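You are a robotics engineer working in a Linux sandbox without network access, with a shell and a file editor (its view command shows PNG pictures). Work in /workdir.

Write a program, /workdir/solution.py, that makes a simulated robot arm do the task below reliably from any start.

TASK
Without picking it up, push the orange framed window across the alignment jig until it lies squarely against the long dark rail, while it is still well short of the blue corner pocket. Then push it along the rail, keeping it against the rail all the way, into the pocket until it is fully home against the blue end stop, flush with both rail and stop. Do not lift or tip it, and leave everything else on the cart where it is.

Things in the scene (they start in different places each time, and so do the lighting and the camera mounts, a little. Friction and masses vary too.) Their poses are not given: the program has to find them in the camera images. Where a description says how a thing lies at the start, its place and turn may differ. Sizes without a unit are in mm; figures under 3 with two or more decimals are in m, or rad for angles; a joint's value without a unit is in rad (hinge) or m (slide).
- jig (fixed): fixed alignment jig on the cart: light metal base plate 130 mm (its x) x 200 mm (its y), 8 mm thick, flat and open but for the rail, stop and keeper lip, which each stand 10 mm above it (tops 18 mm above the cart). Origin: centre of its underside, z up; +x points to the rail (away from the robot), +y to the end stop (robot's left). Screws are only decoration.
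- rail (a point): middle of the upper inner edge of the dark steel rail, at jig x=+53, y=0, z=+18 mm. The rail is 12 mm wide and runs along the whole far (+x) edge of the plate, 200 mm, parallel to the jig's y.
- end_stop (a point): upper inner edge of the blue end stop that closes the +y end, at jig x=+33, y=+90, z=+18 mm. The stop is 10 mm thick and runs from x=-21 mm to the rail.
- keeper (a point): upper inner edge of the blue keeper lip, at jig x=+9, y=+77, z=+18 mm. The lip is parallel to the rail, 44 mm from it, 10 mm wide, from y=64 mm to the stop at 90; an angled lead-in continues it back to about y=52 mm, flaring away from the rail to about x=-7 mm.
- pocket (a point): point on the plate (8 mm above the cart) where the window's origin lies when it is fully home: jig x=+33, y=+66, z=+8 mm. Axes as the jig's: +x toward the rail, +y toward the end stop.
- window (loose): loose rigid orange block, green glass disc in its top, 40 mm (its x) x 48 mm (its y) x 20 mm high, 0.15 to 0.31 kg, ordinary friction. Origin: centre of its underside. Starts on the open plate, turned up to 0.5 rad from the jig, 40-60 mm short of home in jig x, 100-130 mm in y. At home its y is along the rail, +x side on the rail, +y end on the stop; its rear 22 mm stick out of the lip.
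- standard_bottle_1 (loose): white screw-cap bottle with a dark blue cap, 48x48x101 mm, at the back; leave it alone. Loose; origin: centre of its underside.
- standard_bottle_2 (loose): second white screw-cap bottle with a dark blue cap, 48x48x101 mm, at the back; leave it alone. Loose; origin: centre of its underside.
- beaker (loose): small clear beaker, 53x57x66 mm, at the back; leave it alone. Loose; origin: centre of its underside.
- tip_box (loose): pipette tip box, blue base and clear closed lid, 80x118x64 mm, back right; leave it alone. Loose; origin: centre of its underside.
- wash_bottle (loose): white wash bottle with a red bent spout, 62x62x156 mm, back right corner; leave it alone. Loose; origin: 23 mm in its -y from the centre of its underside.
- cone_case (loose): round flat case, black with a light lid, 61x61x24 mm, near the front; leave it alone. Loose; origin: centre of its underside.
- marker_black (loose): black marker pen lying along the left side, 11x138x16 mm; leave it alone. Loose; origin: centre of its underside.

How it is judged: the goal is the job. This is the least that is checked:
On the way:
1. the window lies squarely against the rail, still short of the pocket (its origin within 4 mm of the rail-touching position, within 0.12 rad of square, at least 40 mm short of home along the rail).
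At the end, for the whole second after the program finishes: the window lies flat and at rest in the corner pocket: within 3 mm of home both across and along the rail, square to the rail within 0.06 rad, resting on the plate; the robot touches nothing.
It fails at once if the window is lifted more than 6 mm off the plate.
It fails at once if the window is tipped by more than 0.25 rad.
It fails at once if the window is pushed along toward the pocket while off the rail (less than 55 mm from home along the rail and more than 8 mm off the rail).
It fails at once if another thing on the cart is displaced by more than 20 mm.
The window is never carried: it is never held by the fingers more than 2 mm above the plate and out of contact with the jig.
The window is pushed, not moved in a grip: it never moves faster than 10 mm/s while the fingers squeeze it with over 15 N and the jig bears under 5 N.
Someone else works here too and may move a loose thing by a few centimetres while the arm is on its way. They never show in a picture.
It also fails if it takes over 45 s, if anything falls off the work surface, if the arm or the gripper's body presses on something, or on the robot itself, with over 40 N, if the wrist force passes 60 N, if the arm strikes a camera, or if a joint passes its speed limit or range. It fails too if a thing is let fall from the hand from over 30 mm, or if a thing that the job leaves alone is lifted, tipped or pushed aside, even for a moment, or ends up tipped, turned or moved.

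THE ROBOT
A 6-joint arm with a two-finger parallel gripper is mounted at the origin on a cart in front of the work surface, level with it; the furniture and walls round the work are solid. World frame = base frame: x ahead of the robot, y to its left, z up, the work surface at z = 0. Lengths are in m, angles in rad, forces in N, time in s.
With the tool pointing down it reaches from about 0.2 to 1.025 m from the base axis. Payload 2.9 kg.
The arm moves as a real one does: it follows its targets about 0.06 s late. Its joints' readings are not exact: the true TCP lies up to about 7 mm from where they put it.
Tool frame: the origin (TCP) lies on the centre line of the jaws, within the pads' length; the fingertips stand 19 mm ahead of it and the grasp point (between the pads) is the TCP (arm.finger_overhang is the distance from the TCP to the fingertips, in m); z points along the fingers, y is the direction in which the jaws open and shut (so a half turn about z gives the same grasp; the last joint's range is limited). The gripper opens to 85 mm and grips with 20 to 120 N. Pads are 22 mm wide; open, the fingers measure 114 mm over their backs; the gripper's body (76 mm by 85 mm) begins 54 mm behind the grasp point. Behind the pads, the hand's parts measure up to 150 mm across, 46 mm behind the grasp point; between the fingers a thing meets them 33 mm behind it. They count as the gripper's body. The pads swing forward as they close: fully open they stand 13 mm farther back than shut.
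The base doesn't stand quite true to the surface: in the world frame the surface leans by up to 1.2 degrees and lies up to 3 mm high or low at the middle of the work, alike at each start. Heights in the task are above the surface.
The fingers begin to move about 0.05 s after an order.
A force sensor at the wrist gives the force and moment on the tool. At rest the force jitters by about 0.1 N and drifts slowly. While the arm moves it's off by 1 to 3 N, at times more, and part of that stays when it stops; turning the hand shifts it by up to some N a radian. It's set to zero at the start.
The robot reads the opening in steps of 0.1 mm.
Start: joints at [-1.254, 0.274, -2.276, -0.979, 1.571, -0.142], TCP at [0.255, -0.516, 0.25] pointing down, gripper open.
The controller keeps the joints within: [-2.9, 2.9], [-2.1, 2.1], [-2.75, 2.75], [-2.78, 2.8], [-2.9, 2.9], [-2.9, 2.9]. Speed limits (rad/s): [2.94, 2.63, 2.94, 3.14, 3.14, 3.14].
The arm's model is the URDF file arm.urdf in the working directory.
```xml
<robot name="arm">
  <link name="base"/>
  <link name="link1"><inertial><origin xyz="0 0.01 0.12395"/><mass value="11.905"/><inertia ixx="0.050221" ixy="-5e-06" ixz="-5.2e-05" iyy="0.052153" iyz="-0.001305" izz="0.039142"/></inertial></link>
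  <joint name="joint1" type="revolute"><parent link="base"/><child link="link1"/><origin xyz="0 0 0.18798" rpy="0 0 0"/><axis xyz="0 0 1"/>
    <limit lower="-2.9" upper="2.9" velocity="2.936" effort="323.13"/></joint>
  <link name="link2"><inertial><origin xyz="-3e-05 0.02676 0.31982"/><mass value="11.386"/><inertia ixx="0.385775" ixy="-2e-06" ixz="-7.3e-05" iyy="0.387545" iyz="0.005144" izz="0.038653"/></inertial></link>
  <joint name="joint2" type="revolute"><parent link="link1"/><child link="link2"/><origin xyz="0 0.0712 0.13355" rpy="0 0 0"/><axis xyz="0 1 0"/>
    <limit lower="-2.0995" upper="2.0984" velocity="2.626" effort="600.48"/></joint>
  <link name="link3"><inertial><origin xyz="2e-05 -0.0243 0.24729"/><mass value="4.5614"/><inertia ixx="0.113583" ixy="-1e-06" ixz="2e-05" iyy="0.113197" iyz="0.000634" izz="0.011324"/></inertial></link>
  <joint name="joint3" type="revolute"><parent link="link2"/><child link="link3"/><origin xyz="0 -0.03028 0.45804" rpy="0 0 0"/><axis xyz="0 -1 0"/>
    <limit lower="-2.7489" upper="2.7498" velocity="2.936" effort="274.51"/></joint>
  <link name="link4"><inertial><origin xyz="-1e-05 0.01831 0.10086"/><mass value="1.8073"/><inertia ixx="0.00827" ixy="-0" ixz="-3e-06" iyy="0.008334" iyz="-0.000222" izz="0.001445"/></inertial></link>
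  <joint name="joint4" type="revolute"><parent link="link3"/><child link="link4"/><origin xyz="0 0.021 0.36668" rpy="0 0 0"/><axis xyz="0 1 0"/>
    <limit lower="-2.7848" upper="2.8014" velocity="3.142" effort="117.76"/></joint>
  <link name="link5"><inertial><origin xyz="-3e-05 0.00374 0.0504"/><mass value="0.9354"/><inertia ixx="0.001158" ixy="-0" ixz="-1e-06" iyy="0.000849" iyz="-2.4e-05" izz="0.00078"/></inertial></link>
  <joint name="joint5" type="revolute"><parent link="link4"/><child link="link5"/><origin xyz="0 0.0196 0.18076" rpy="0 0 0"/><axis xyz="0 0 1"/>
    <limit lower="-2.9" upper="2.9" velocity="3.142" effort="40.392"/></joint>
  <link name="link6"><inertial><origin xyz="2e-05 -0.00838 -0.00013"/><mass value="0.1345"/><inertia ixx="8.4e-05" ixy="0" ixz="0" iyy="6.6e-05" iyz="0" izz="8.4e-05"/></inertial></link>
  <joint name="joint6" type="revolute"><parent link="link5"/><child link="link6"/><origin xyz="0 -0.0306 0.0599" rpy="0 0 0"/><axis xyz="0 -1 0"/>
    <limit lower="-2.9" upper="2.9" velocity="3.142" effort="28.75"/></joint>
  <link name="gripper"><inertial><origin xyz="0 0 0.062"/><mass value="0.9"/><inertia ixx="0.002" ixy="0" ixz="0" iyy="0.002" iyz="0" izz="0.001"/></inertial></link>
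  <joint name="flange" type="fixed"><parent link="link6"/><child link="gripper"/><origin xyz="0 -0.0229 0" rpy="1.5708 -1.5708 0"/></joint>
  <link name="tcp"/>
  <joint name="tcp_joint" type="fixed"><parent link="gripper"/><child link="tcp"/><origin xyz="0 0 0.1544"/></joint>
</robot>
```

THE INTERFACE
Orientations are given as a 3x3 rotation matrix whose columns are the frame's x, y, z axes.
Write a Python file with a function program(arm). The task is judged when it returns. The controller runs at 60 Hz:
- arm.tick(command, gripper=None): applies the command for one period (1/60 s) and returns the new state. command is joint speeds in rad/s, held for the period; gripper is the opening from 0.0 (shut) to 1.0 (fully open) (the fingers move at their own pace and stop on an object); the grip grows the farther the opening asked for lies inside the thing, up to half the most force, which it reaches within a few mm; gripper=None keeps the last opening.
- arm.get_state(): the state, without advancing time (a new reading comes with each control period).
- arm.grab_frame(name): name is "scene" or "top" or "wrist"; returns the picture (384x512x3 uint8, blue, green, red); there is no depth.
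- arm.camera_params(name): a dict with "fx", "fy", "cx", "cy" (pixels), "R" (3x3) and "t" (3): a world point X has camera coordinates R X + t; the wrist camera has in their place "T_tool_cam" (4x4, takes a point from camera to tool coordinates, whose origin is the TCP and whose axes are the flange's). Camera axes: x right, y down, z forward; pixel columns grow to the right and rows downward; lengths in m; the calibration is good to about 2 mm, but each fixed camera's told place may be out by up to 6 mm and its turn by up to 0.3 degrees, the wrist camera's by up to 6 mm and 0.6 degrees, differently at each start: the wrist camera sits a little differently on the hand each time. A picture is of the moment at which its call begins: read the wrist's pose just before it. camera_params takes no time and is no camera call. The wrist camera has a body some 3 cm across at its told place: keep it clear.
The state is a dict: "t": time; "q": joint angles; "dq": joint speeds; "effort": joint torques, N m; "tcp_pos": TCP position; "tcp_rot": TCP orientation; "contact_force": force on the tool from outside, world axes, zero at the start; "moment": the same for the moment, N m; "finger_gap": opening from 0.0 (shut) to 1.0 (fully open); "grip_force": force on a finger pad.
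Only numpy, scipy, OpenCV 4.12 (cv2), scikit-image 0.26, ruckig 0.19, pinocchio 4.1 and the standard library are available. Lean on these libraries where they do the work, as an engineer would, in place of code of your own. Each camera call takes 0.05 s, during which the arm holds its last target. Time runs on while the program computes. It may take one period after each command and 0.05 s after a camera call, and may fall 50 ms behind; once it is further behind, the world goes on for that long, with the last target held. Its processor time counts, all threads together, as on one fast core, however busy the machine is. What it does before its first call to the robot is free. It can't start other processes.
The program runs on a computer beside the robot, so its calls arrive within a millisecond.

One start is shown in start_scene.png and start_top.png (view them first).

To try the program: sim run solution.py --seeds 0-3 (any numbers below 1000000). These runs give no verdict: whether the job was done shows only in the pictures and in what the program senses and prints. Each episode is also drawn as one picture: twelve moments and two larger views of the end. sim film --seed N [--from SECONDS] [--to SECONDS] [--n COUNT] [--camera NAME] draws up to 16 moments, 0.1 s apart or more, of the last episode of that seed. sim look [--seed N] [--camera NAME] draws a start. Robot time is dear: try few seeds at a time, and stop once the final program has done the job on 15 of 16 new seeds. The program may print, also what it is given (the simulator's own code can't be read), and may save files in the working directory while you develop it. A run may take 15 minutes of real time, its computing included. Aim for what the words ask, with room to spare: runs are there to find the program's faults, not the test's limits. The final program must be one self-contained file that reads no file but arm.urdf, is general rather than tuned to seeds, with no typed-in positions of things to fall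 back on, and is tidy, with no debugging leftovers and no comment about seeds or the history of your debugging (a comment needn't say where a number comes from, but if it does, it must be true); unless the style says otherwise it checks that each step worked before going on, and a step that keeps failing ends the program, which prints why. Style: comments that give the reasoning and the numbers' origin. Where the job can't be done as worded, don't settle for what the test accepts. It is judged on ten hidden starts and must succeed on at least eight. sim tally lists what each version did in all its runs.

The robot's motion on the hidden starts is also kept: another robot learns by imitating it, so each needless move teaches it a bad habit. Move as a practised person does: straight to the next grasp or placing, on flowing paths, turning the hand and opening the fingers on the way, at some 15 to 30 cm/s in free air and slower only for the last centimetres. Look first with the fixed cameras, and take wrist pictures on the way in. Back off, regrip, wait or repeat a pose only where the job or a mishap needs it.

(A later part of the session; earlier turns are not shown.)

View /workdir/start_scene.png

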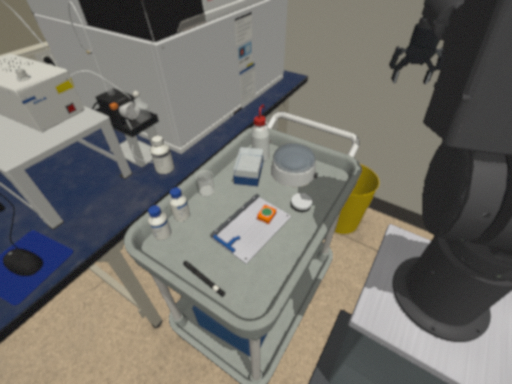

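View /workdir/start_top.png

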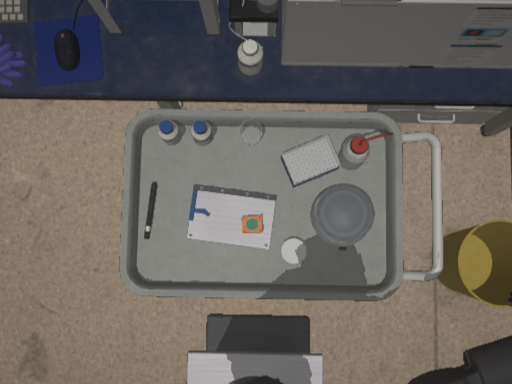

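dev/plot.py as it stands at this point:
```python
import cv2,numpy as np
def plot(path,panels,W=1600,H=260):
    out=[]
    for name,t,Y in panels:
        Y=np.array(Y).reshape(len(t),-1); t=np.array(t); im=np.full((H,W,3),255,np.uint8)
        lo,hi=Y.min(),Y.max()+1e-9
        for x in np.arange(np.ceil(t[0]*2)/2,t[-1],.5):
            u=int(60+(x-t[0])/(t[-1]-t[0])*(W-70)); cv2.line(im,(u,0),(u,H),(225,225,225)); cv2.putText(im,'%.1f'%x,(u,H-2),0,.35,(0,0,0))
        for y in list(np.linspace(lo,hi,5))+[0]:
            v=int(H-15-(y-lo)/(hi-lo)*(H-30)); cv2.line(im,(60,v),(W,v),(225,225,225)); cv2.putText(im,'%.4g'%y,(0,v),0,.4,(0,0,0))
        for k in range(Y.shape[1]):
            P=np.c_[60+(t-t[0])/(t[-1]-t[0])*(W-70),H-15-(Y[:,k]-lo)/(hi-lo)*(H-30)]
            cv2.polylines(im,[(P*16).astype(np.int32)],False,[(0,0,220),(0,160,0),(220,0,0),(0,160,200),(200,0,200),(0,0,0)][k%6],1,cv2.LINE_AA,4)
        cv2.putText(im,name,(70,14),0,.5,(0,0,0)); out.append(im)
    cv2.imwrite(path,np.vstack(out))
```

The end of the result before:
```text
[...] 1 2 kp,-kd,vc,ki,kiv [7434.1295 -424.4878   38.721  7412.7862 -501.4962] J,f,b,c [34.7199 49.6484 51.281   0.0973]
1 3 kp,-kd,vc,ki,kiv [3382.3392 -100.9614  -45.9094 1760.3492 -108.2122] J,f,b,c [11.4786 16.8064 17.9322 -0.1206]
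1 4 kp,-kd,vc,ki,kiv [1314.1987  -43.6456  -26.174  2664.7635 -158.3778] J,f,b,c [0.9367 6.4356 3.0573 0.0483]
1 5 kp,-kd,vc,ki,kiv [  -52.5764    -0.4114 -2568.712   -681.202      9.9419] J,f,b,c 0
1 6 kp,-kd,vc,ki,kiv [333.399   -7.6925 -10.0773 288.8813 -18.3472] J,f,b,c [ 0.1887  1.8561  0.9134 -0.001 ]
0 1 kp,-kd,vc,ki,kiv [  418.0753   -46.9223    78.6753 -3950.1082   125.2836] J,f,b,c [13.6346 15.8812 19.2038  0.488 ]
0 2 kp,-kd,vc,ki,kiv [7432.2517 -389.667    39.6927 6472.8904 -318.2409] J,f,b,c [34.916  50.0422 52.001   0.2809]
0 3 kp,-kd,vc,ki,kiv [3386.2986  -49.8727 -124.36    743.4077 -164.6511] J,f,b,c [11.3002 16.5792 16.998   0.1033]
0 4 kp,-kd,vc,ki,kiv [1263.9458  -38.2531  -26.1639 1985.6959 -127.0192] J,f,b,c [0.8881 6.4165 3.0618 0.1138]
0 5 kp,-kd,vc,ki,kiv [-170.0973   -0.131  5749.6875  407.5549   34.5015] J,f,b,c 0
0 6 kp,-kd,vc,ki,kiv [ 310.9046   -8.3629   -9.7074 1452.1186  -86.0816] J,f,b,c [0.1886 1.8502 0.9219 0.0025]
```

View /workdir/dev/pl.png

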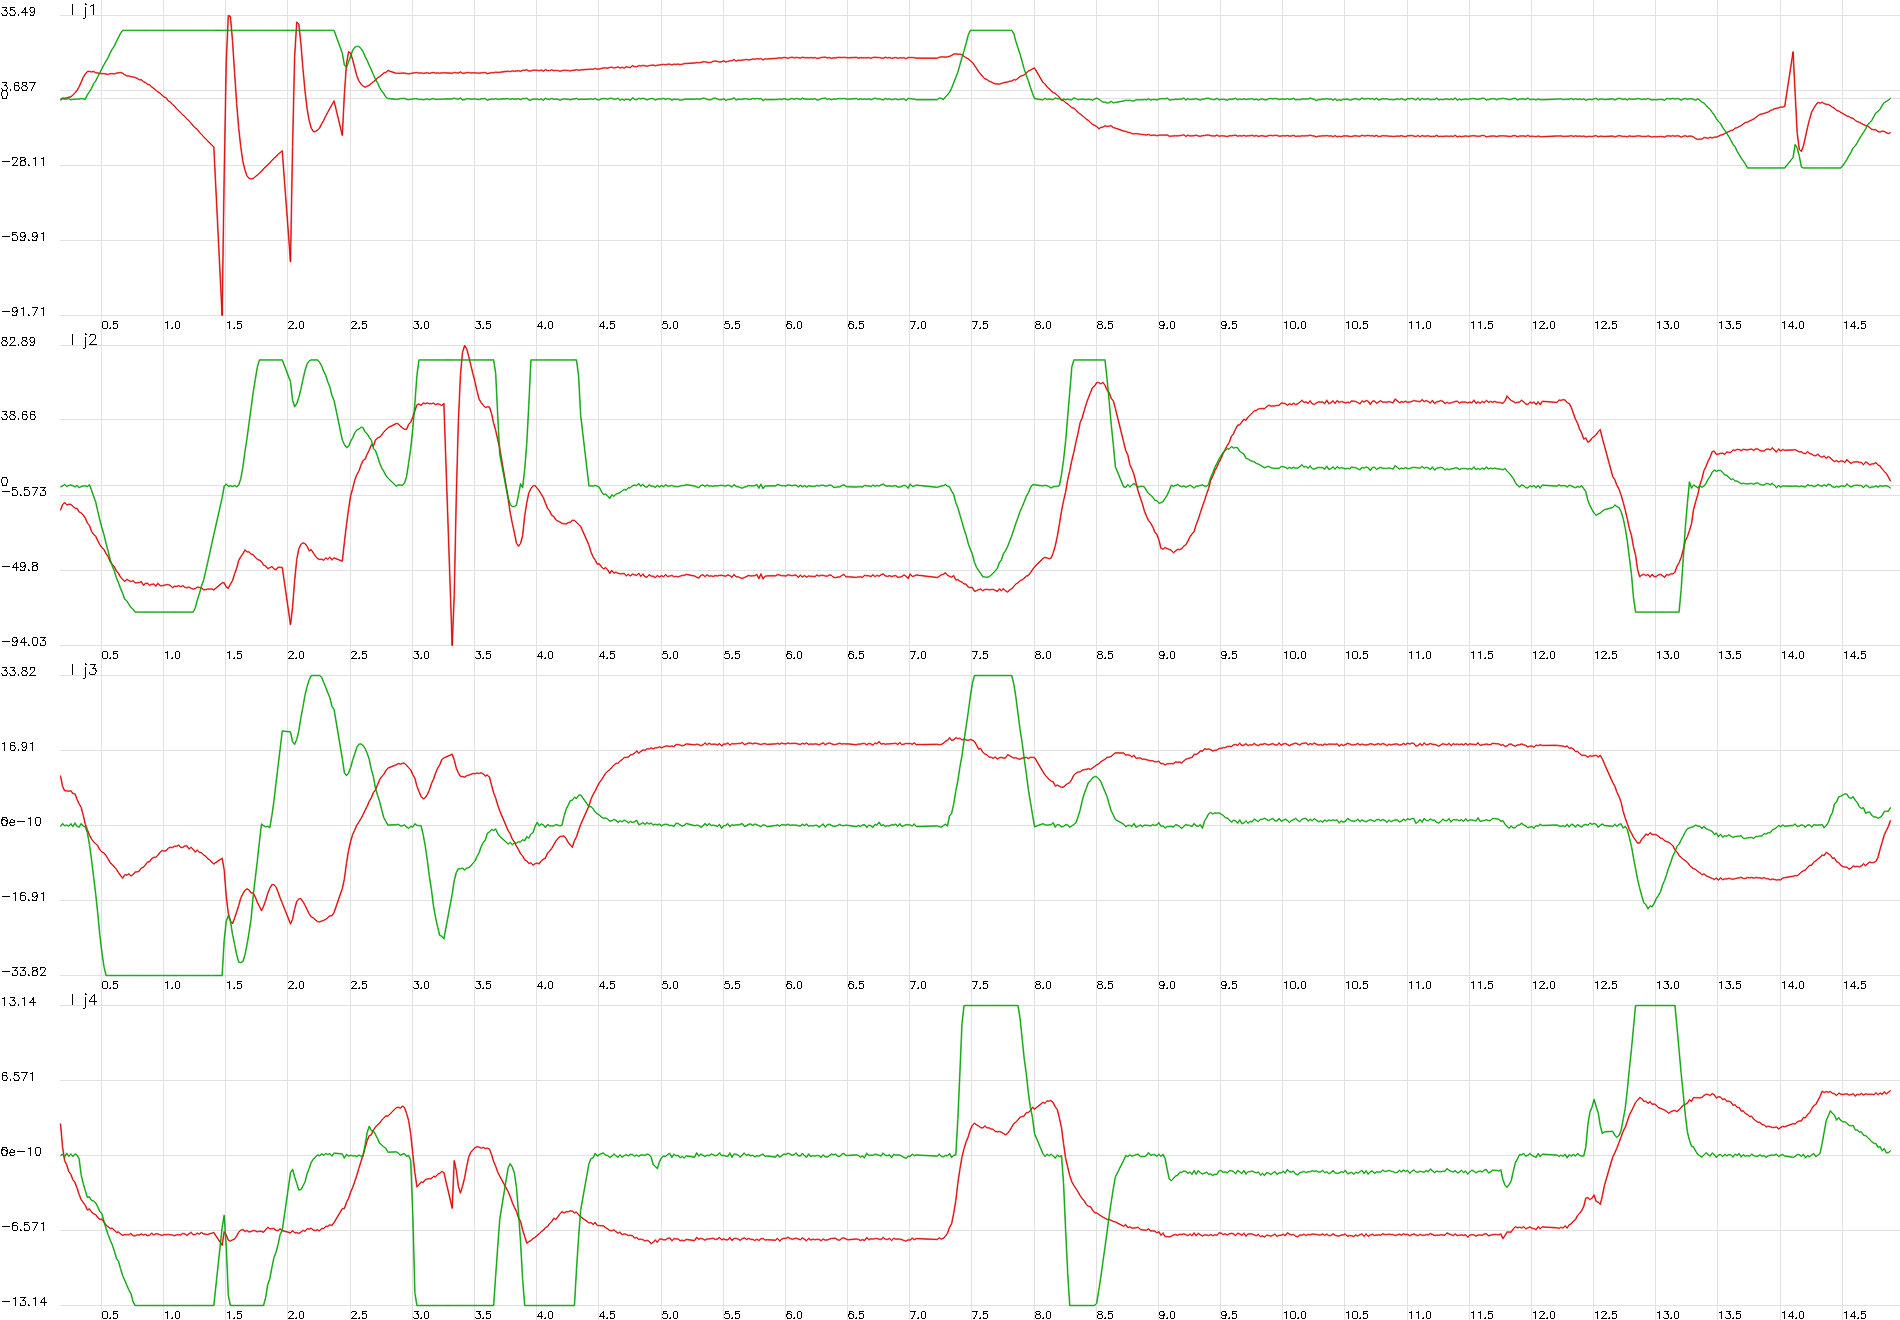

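```bash
cd /workdir; cat > dev/jsim.py <<'E'
import numpy as np
J=np.array([13,34.8,11.4,.92,.5,.19]);FR=np.array([16,50,16.7,6.4,2.3,1.85]);B=np.array([18,51,17.5,3.06,1,.92])
class Joint:
    # vectorised over arbitrary arrays
    def __init__(s,p,J,f,b,q0,I0=0):
        s.p=p;s.J=J;s.f=f;s.b=b; s.q=q0+0*p[0];s.v=0*s.q;s.r=s.q.copy();s.I=s.v+I0;s.c=s.q.copy();s.u=s.v
    def step(s,c,ext=0,n=6):
        kp,kd,ki,Im,tau,ff,st=s.p; h=1/60/n; c0=s.c; 
        for i in range(n):
            ci=c0+(c-c0)*(i+1)/n
            rv=(ci-s.r)/(tau+h); s.r=s.r+h*rv
            e=s.r-s.q; s.I=np.clip(s.I+h*ki*(e-kd/kp*(1-ff)*s.v),-Im,Im)
            u=kp*e+kd*ff*rv+s.I+ext
            fr=s.f*(1+st*np.exp(-(s.v/.02)**2))
            mom=s.J*s.v+h*u
            s.v=np.sign(mom)*np.maximum(abs(mom)-h*fr,0)/(s.J+h*(kd+s.b)); s.q=s.q+h*s.v; s.u=u-kd*s.v-ext
        s.c=c+0*s.q; return s.q
E
cat > dev/fit2.py <<'E'
import pickle,glob,numpy as np
from jsim import *
from plot import plot
np.set_printoptions(precision=4,suppress=True,linewidth=200)
log,fr=pickle.load(open(sorted(glob.glob('dev/p1_*.pkl'))[1],'rb'))
t=np.array([l[0]['t'] for l in log]); q=np.array([l[0]['q'] for l in log]); qc=np.array([l[2] for l in log])
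k=np.round(t*60).astype(int); N=k[-1]+1; idx=np.clip(np.searchsorted(k,np.arange(N),'right')-1,0,None); C=qc[idx]
rng=np.random.default_rng(0); P=[]; res={}
for j,kp in ((0,4000),(1,8000),(2,3400),(3,1300),(5,330)):
    mu=np.log([kp,kp*.05,kp*2,FR[j]*1.1,.02,.4,.2]); sg=np.eye(7)*.3
    for it in range(25):
        X=rng.multivariate_normal(mu,sg,400); p=np.exp(X).T; p[5]=np.minimum(p[5],1)
        s=Joint(p,J[j],FR[j],B[j],C[0,j]); Q=np.array([s.step(C[i,j],n=4) for i in range(N)])[k]
        c=np.sqrt(((Q-q[:,j:j+1])**2).mean(0)); b=np.argsort(c)[:40]; d=X[b]-mu; mu=X[b].mean(0); sg=d.T@d/40*.8+sg*.2
    print(j+1,p[:,b[0]],c[b[0]]); res[j]=p[:,b[0]]
    P.append(('j%d'%(j+1),t,np.clip(np.c_[q[:,j]-qc[:,j],Q[:,b[0]]-qc[:,j]],-.025,.025)))
pickle.dump(res,open('dev/jp.pkl','wb')); plot('dev/pl.png',P,1900,260)
E
python3 dev/fit2.py
```

View /workdir/dev/pl.png

```text
1 [ 4033.7841   279.2258 14613.0404    18.1583     0.0381     0.7483     0.0234] 0.0006343663327599778
2 [ 6982.4276   434.3306 20267.6262    62.9717     0.         0.         0.0662] 0.0029858090198472092
3 [2993.2295  285.9528 5584.3068  137.4269    0.0266    0.7033    0.    ] 0.00152185416624871
4 [1755.8452   34.2827 4678.2257 2397.619     0.0411    0.0059    0.1741] 0.0013479638703357043
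6 [377.606    5.0135 368.8624   1.9915   0.0454   0.0478   0.    ] 0.0013125946999334491
```

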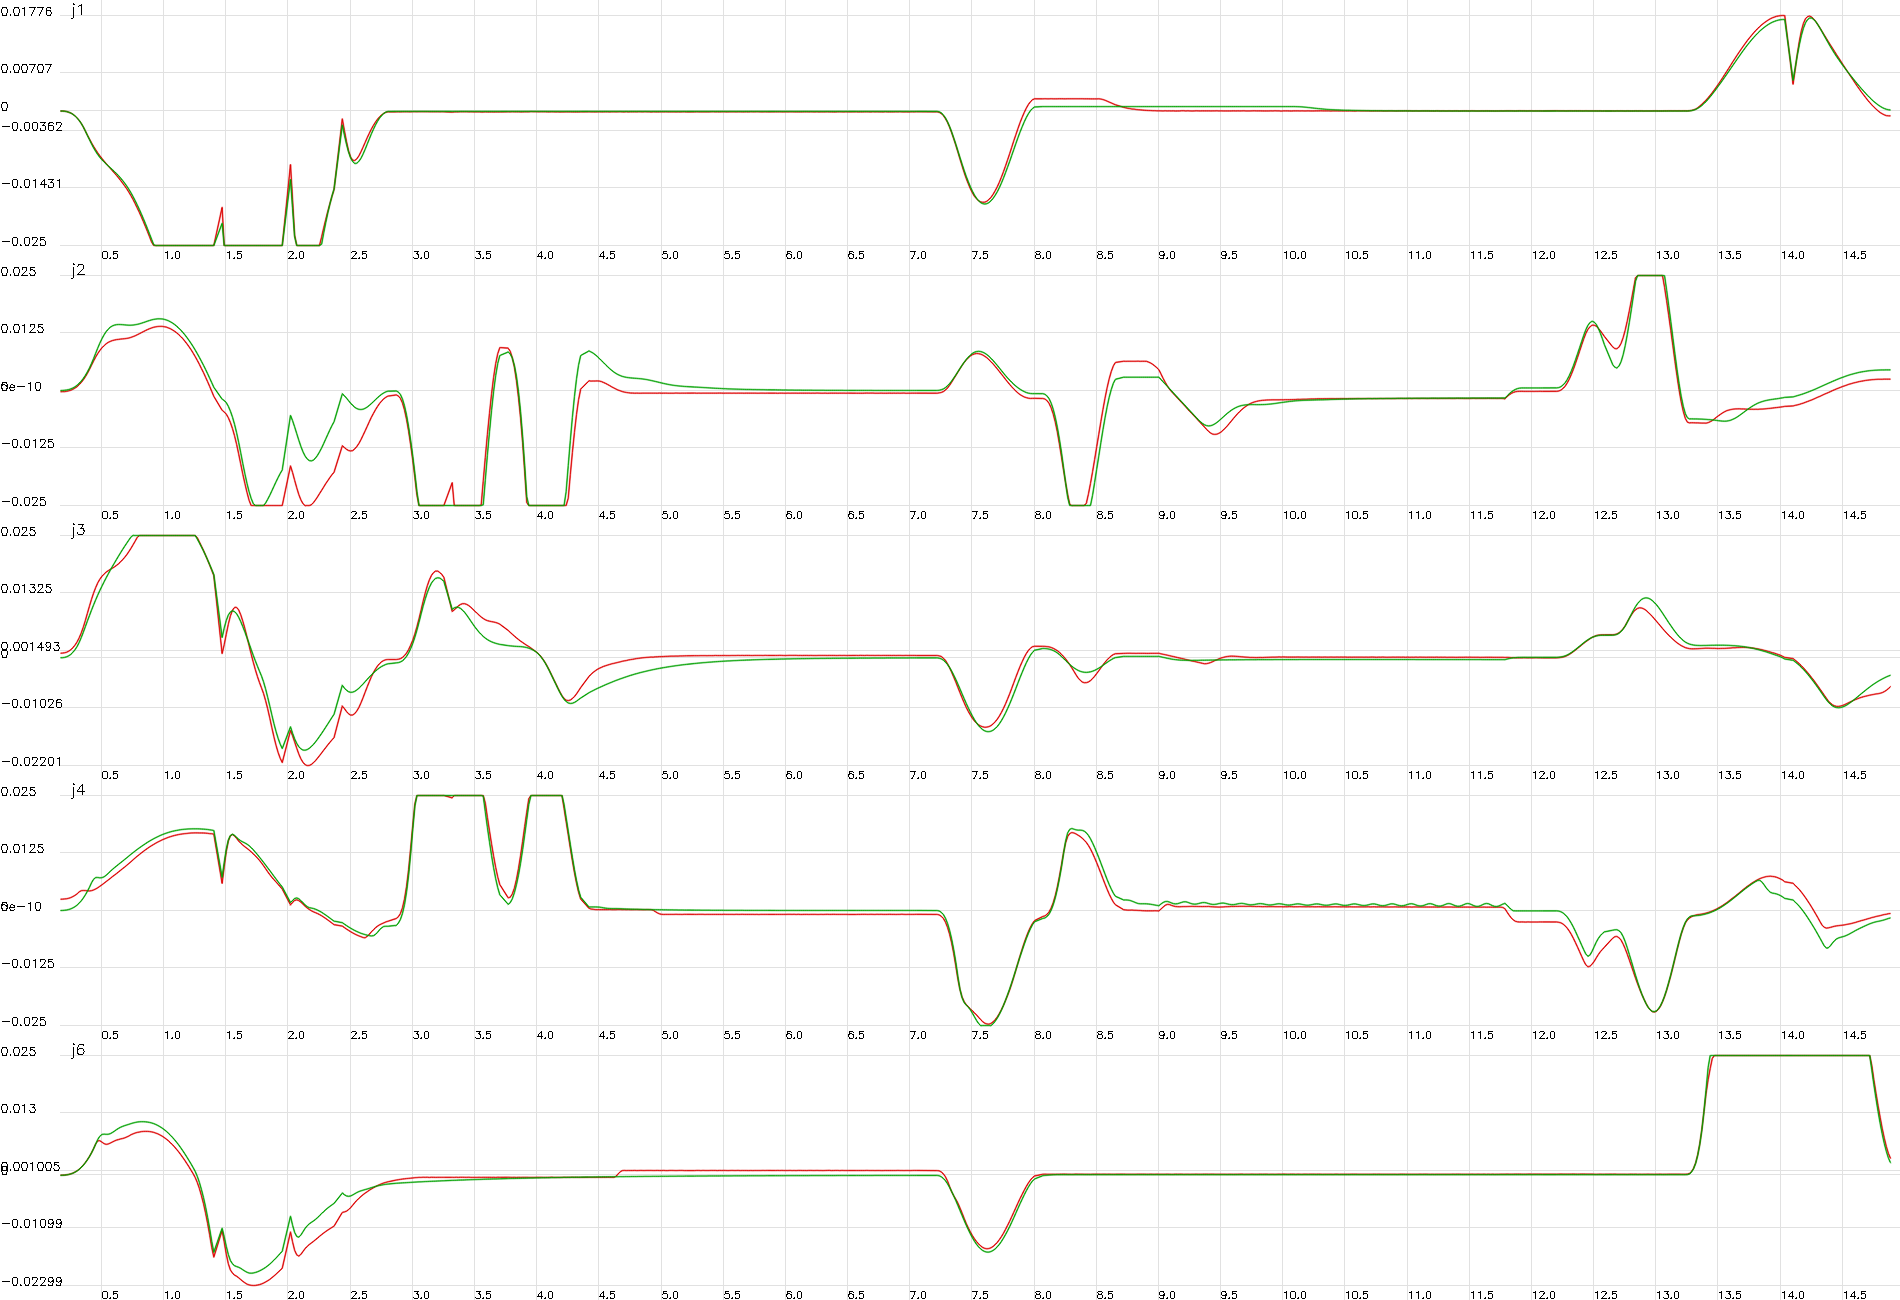

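```bash
cd /workdir; cat > dev/loop.py <<'E'
import pickle,numpy as np
from jsim import *
from plot import plot
np.set_printoptions(precision=2,suppress=True,linewidth=200)
res=pickle.load(open('dev/jp.pkl','rb')); js=[0,1,2,3,5]; p=np.array([res[j] for j in js]).T
t=np.arange(0,8,1/60)
def mj(a,b):
    x=np.clip((t-a)/(b-a),0,1); return x**3*(10-15*x+6*x*x)
r=.8*mj(0,2)-.1*mj(2,3)+.05*mj(3,4)-.02*mj(4,5.5)+.02*mj(5.5,7); v=np.gradient(r,t); a=np.gradient(v,t)
P=[]
for Kp,Kd,A,pre in ((0,0,0,0),(1,.03,.002,0),(2,.05,.002,0),(2,.05,.002,1),(3,.06,.002,1),(3,.1,.002,1),(4,.1,.002,1),(6,.15,.002,1)):
    s=Joint(p,J[js],FR[js],B[js],np.zeros(5)); Q=[s.q.copy()]; c=s.q.copy(); V=[s.v];Cs=[c]
    for i in range(1,len(t)):
        if not any(k<i<=k+3 for k in (60,90,160)):
            n=i+1.5*pre*(i in (60,90,160)); f=lambda x:np.interp(n,np.arange(len(t)),x)
            c=f(r)+.055*f(v)+A*f(a)+Kp*(r[i-1]-s.q-1e-5*np.random.randn(5))+Kd*(v[i-1]-s.v-.002*np.random.randn(5))
        Q.append(s.step(c).copy()); V.append(s.v.copy()); Cs.append(c)
    E=(np.array(Q)-r[:,None])*1e3
    print(Kp,Kd,pre,'max slow',abs(E[t>3.1]).max(0),'rms',E[t>3.1].std(0),'fast',abs(E[t<2]).max(0))
    if (Kp,Kd) in((2,.05),(3,.06),(4,.1)): P+=[('v %s'%[Kp,Kd,pre],t,V),('e',t,np.clip(E,-6,6))]
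plot('dev/pl.png',P,1700,200)
E
python3 dev/loop.py
```

View /workdir/dev/pl.png

```text
0 0 0 max slow [ 6.1  11.33  8.62  6.99  7.01] rms [2.04 3.92 3.74 2.29 3.6 ] fast [12.35 16.33 11.07 18.11 19.43]
1 0.03 0 max slow [3.19 6.13 4.15 3.65 3.92] rms [1.03 2.03 1.91 1.15 1.84] fast [ 9.93 11.11  9.6  15.16 15.96]
2 0.05 0 max slow [2.24 4.46 2.77 2.28 2.97] rms [0.71 1.39 1.29 0.76 1.27] fast [ 8.66  9.16  9.3  16.62 20.8 ]
2 0.05 1 max slow [2.24 4.49 2.76 2.42 2.89] rms [0.7  1.39 1.29 0.79 1.27] fast [ 2.62  3.26  3.69  8.48 10.98]
3 0.06 1 max slow [1.78e+00 3.54e+00 2.12e+00 5.01e+11 4.93e+18] rms [5.32e-01 1.05e+00 9.69e-01 7.56e+10 6.01e+17] fast [    2.76     2.68     3.66  2430.82 20691.18]
3 0.1 1 max slow [1.57e+00 3.25e+00 2.08e+00 1.68e+18 1.05e+26] rms [5.28e-01 1.04e+00 9.68e-01 2.16e+17 1.02e+25] fast [     2.75      2.26      3.6   65719.44 723257.56]
4 0.1 1 max slow [1.34e+00 2.82e+00 1.72e+00 3.86e+26 1.90e+34] rms [4.21e-01 8.39e-01 7.78e-01 3.96e+25 1.94e+33] fast [       2.7         2.04        3.58  3992100.94 48715875.79]
6 0.15 1 max slow [9.80e-01 2.00e+00 1.20e+00 1.30e+49 9.18e+55] rms [3.05e-01 5.99e-01 5.52e-01 1.01e+48 7.79e+54] fast [2.79e+00 1.76e+00 3.76e+00 2.49e+11 3.28e+12]
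```

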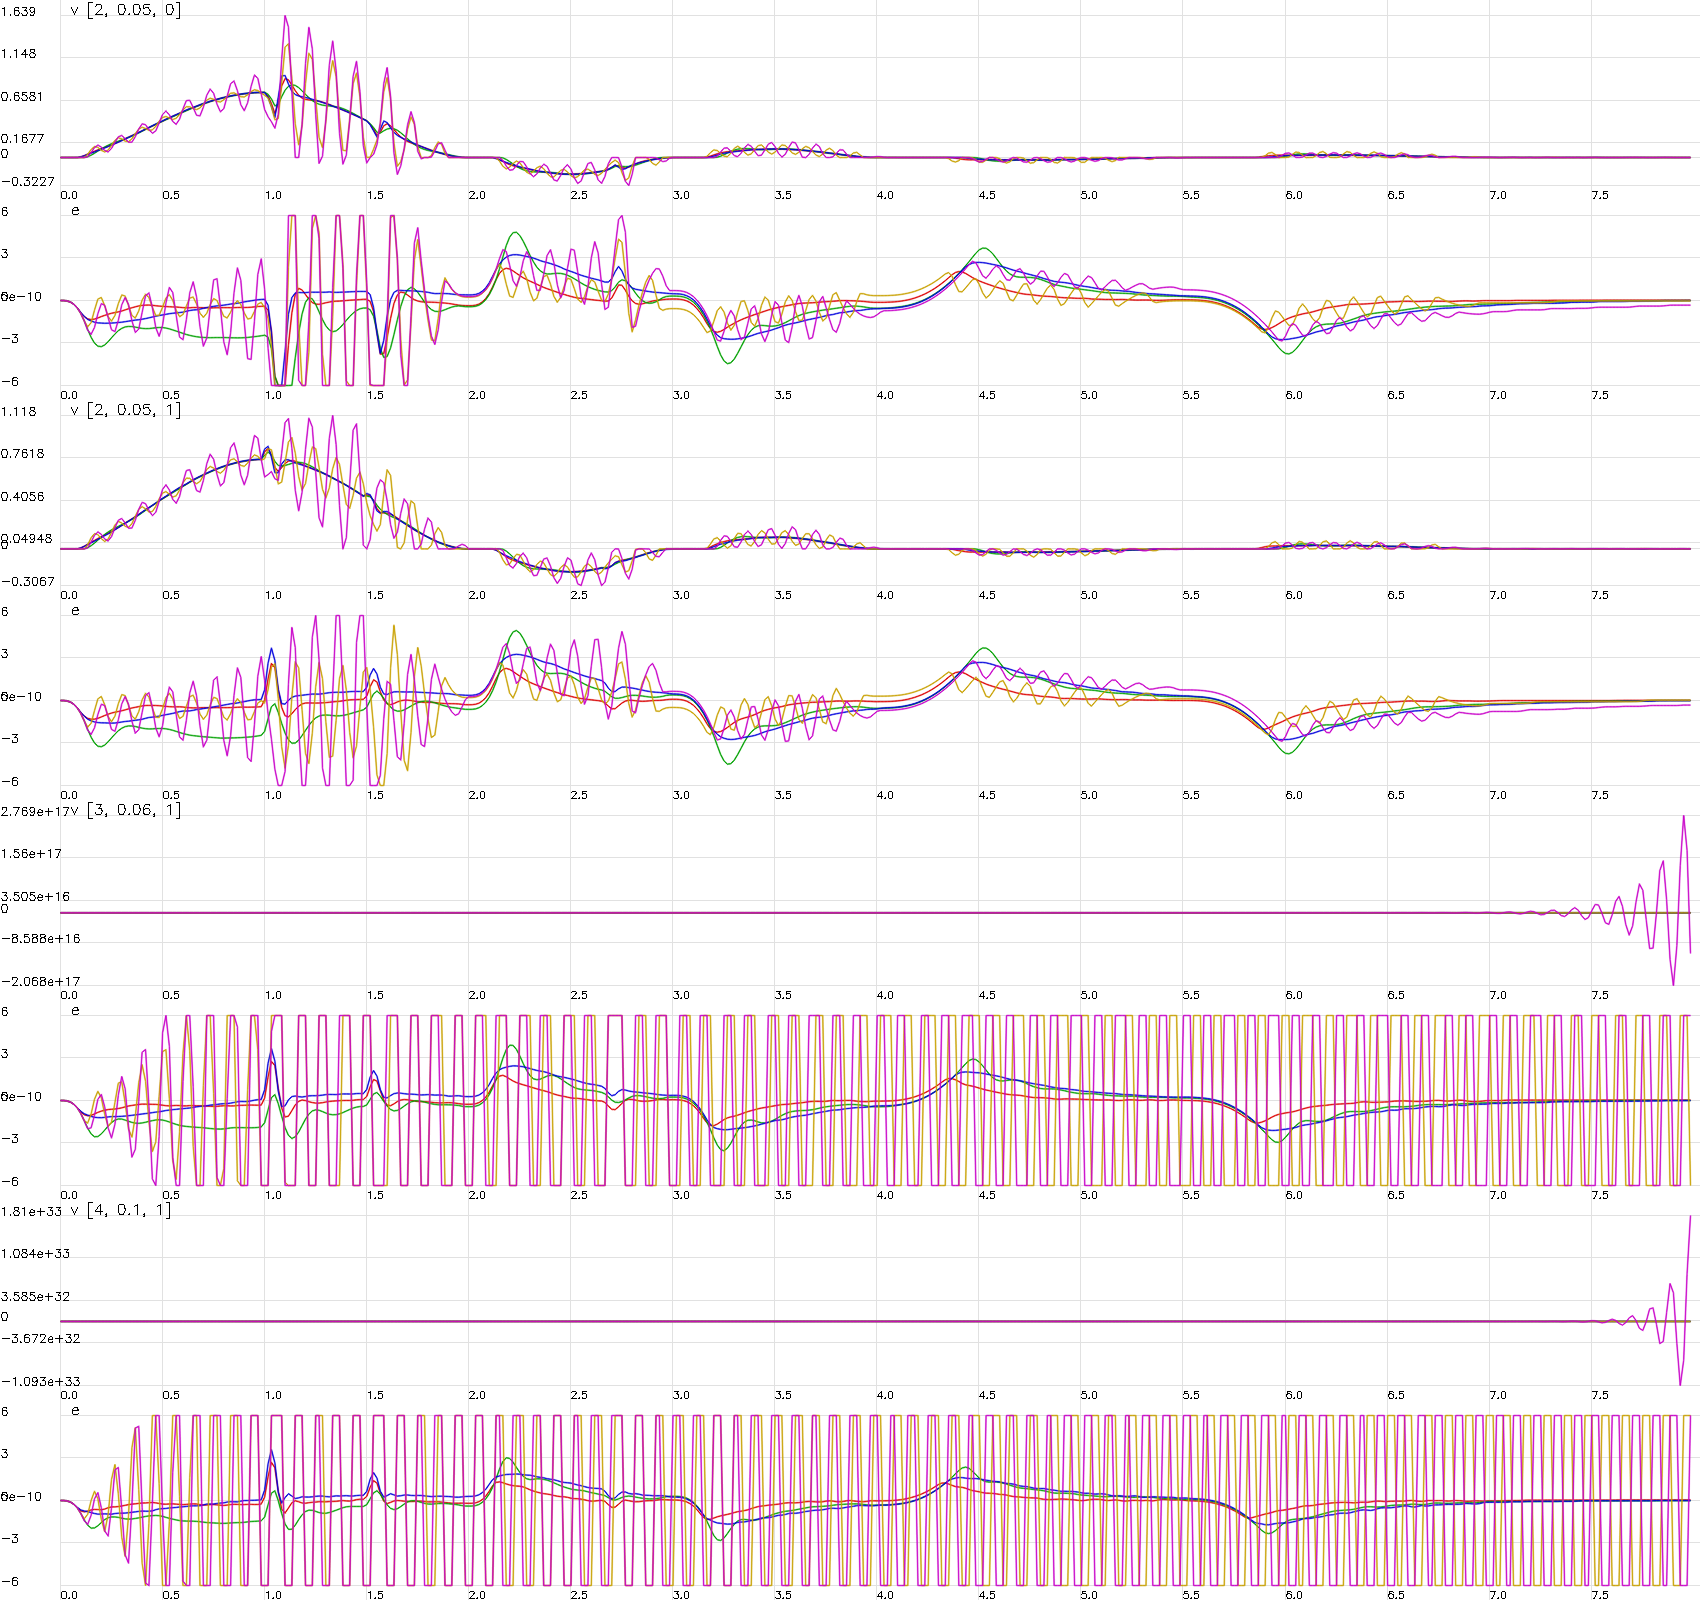

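```bash
cd /workdir; cat > dev/v5.py <<'E'
import pickle,glob,cv2,numpy as np
F=[pickle.load(open(f,'rb'))[1] for f in sorted(glob.glob('dev/p1_*.pkl'))]
g=lambda im:(255*(im/255.)**.6).astype(np.uint8)
z=lambda im,x,y,w,h,k:cv2.resize(im[y:y+h,x:x+w],None,fx=k,fy=k,interpolation=cv2.INTER_NEAREST)
rows=[np.hstack([z(g(f[6][2]),0,244,100,140,4),z(g(f[6][2]),280,244,100,140,4),z(g(f[22][2]),80,244,200,140,4)]) for f in F]
rows.append(np.hstack([z(F[0][7][2],0,140,133,140,4),z(F[1][7][2],0,110,134,140,4),z(F[1][9][2],130,170,133,140,4)]))
cv2.imwrite('dev/m.png',np.vstack(rows))
ims=[F[1][i][2] for i in (2,5,6,7,8,9,11,16,22)]
cv2.imwrite('dev/m2.png',np.vstack([np.hstack(ims[i:i+3]) for i in (0,3,6)]))
E
python3 dev/v5.py
```

View /workdir/dev/m.png

View /workdir/dev/m2.png

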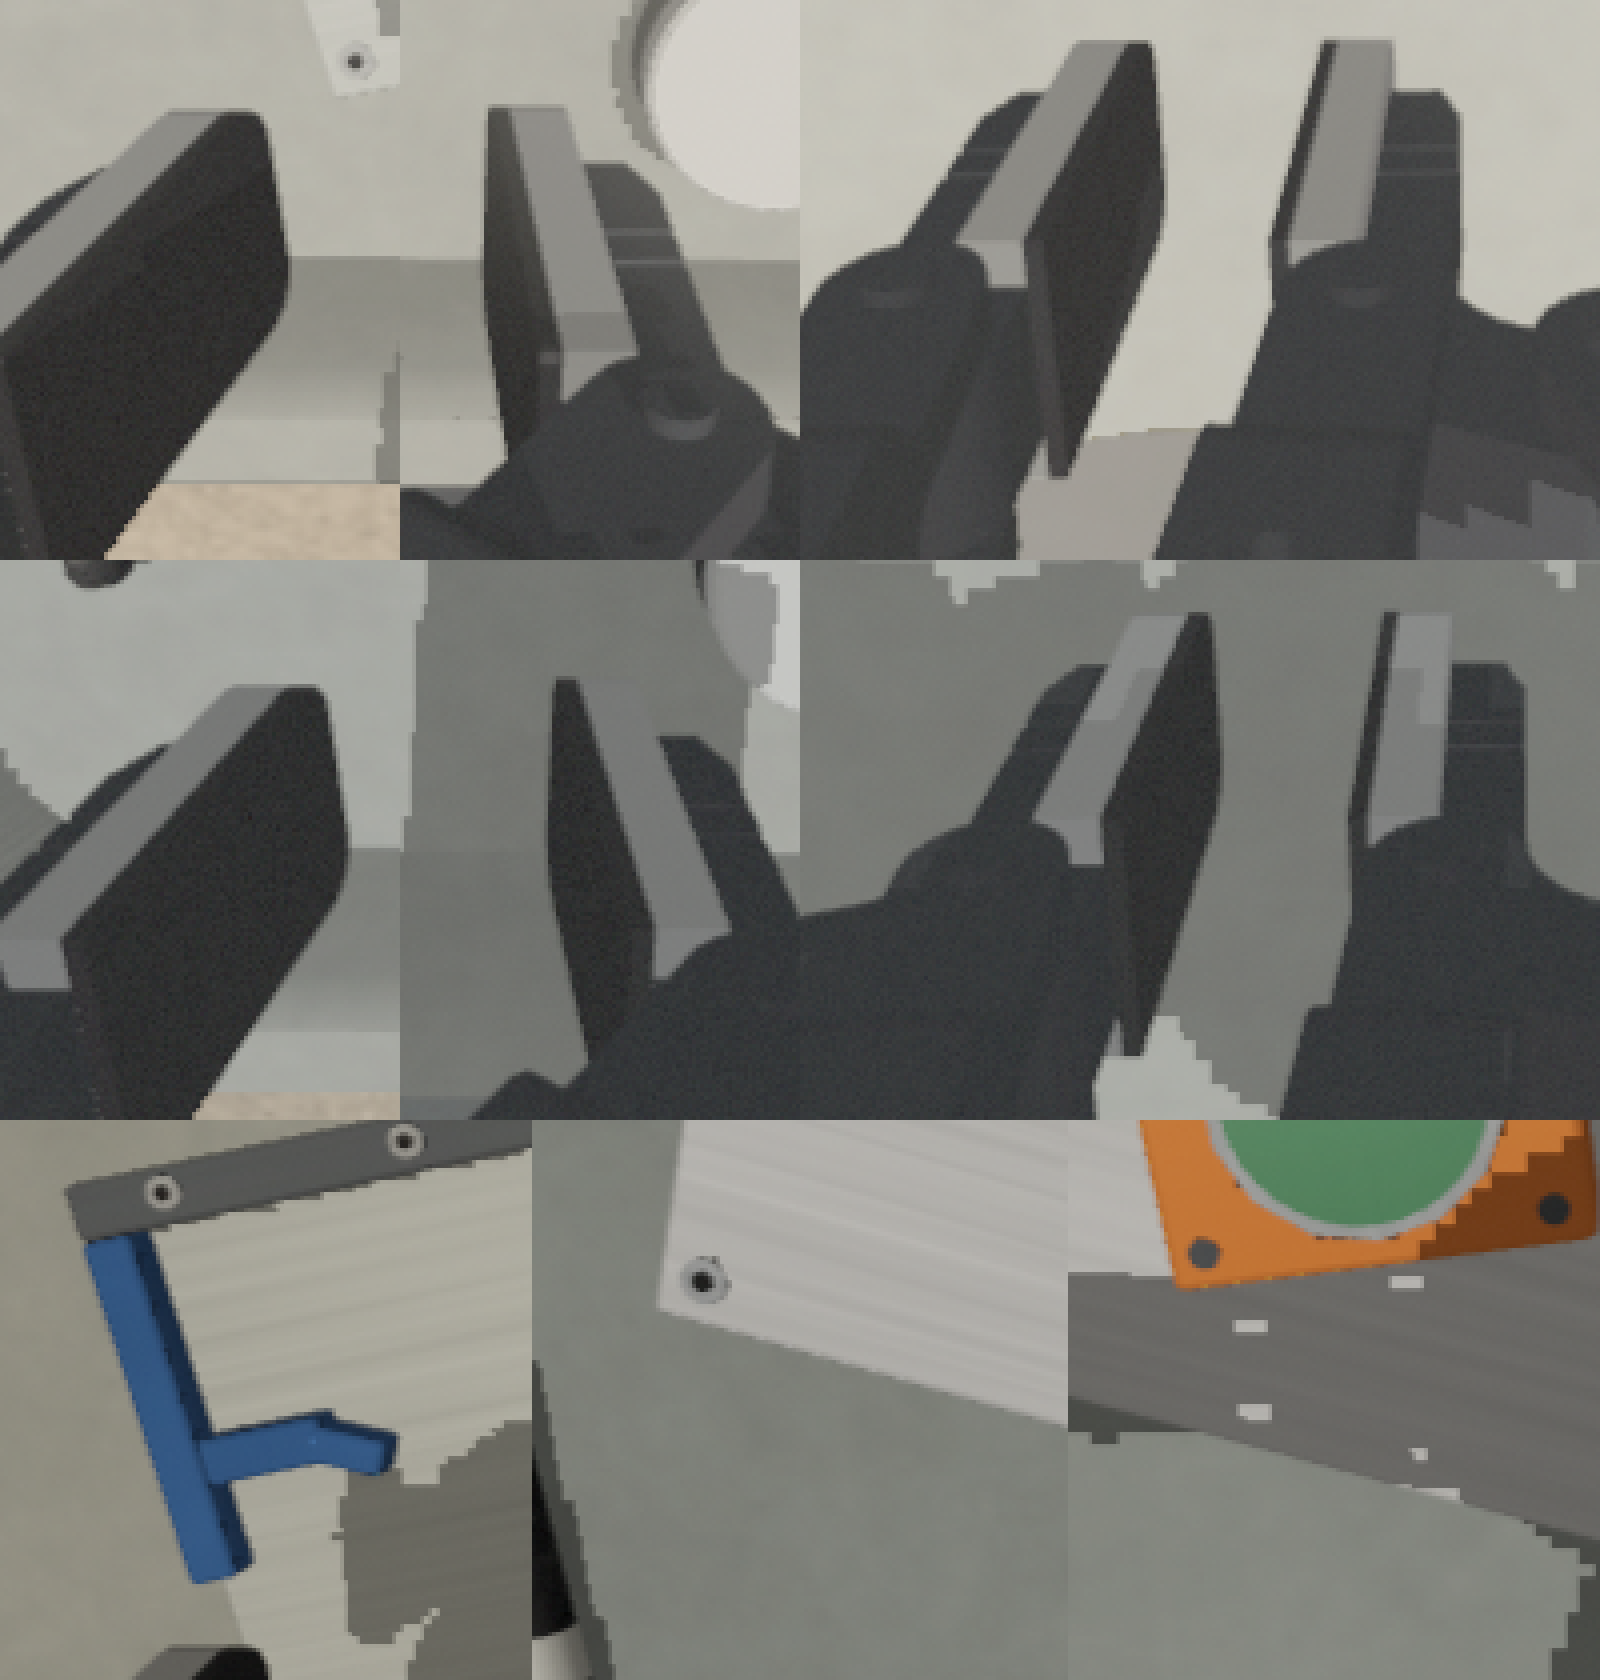

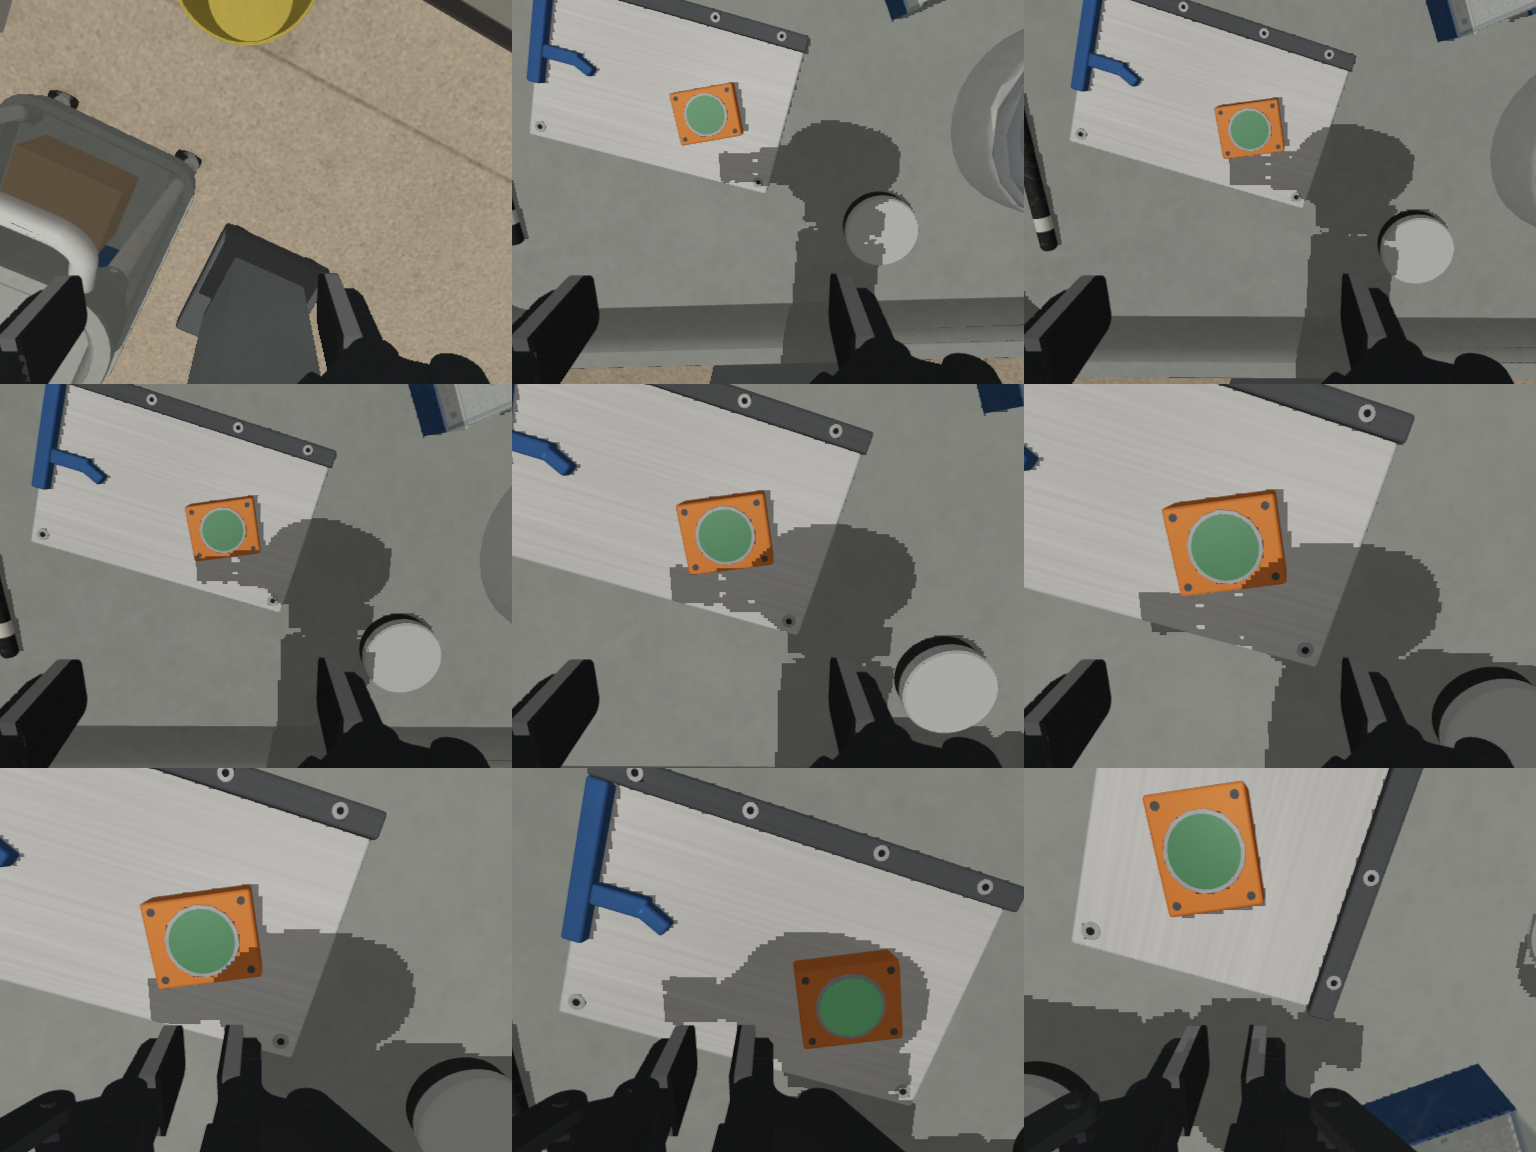

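```bash
cd /workdir; cat > dev/v6.py <<'E'
import pickle,glob,cv2,numpy as np
np.set_printoptions(precision=4,suppress=True,linewidth=200)
F=[pickle.load(open(f,'rb'))[1] for f in sorted(glob.glob('dev/p1_*.pkl'))]
def cam(f):
    n,s,im,c,_=f
    if n=='wrist':
        T=np.eye(4);T[:3,:3]=s['tcp_rot'];T[:3,3]=s['tcp_pos'];T=np.linalg.inv(T@c['T_tool_cam'])[:3]
    else: T=np.c_[c['R'],c['t']]
    return np.array([[c['fx'],0,c['cx']],[0,c['fy'],c['cy']],[0,0,1]])@T
def tri(obs):
    A=[]
    for f,(u,v) in obs: P=cam(f); A+=[u*P[2]-P[0],v*P[2]-P[1]]
    A=np.array(A); return np.linalg.lstsq(A[:,:3],-A[:,3],rcond=None)[0]
print('vessel top',tri([(F[0][4],(347,77)),(F[0][3],(12,47))]))
# vertical section through scene cam and overlay of rings
im=cv2.resize(F[0][1][2],None,fx=4,fy=4,interpolation=cv2.INTER_CUBIC); c=tri([(F[0][4],(347,77)),(F[0][3],(12,47))])
out=[]
for f in (F[0][1],F[0][4],F[0][6]):
    im=cv2.resize(f[2],None,fx=4,fy=4,interpolation=cv2.INTER_CUBIC)
    for z,col in((0,(0,0,255)),(.04,(0,255,0)),(.06,(255,0,0)),(.08,(0,255,255))):
        a=np.linspace(0,6.29,80); p=cam(f)@np.array([c[0]+.068*np.cos(a),c[1]+.068*np.sin(a),z+0*a,1+0*a]); p=(p[:2]/p[2]).T*4+1.5
        cv2.polylines(im,[p.astype(np.int32)],0,col)
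    out.append(im)
cv2.imwrite('dev/m.png',np.hstack([cv2.resize(out[0][500:850,1000:1350],(700,700)),cv2.resize(out[1][0:1000,900:1900],(700,700)),cv2.resize(out[2][100:1100,1048:2048],(700,700))]))
E
python3 dev/v6.py
```

View /workdir/dev/m.png

```text
vessel top [ 0.4723 -0.1914  0.0668]
```

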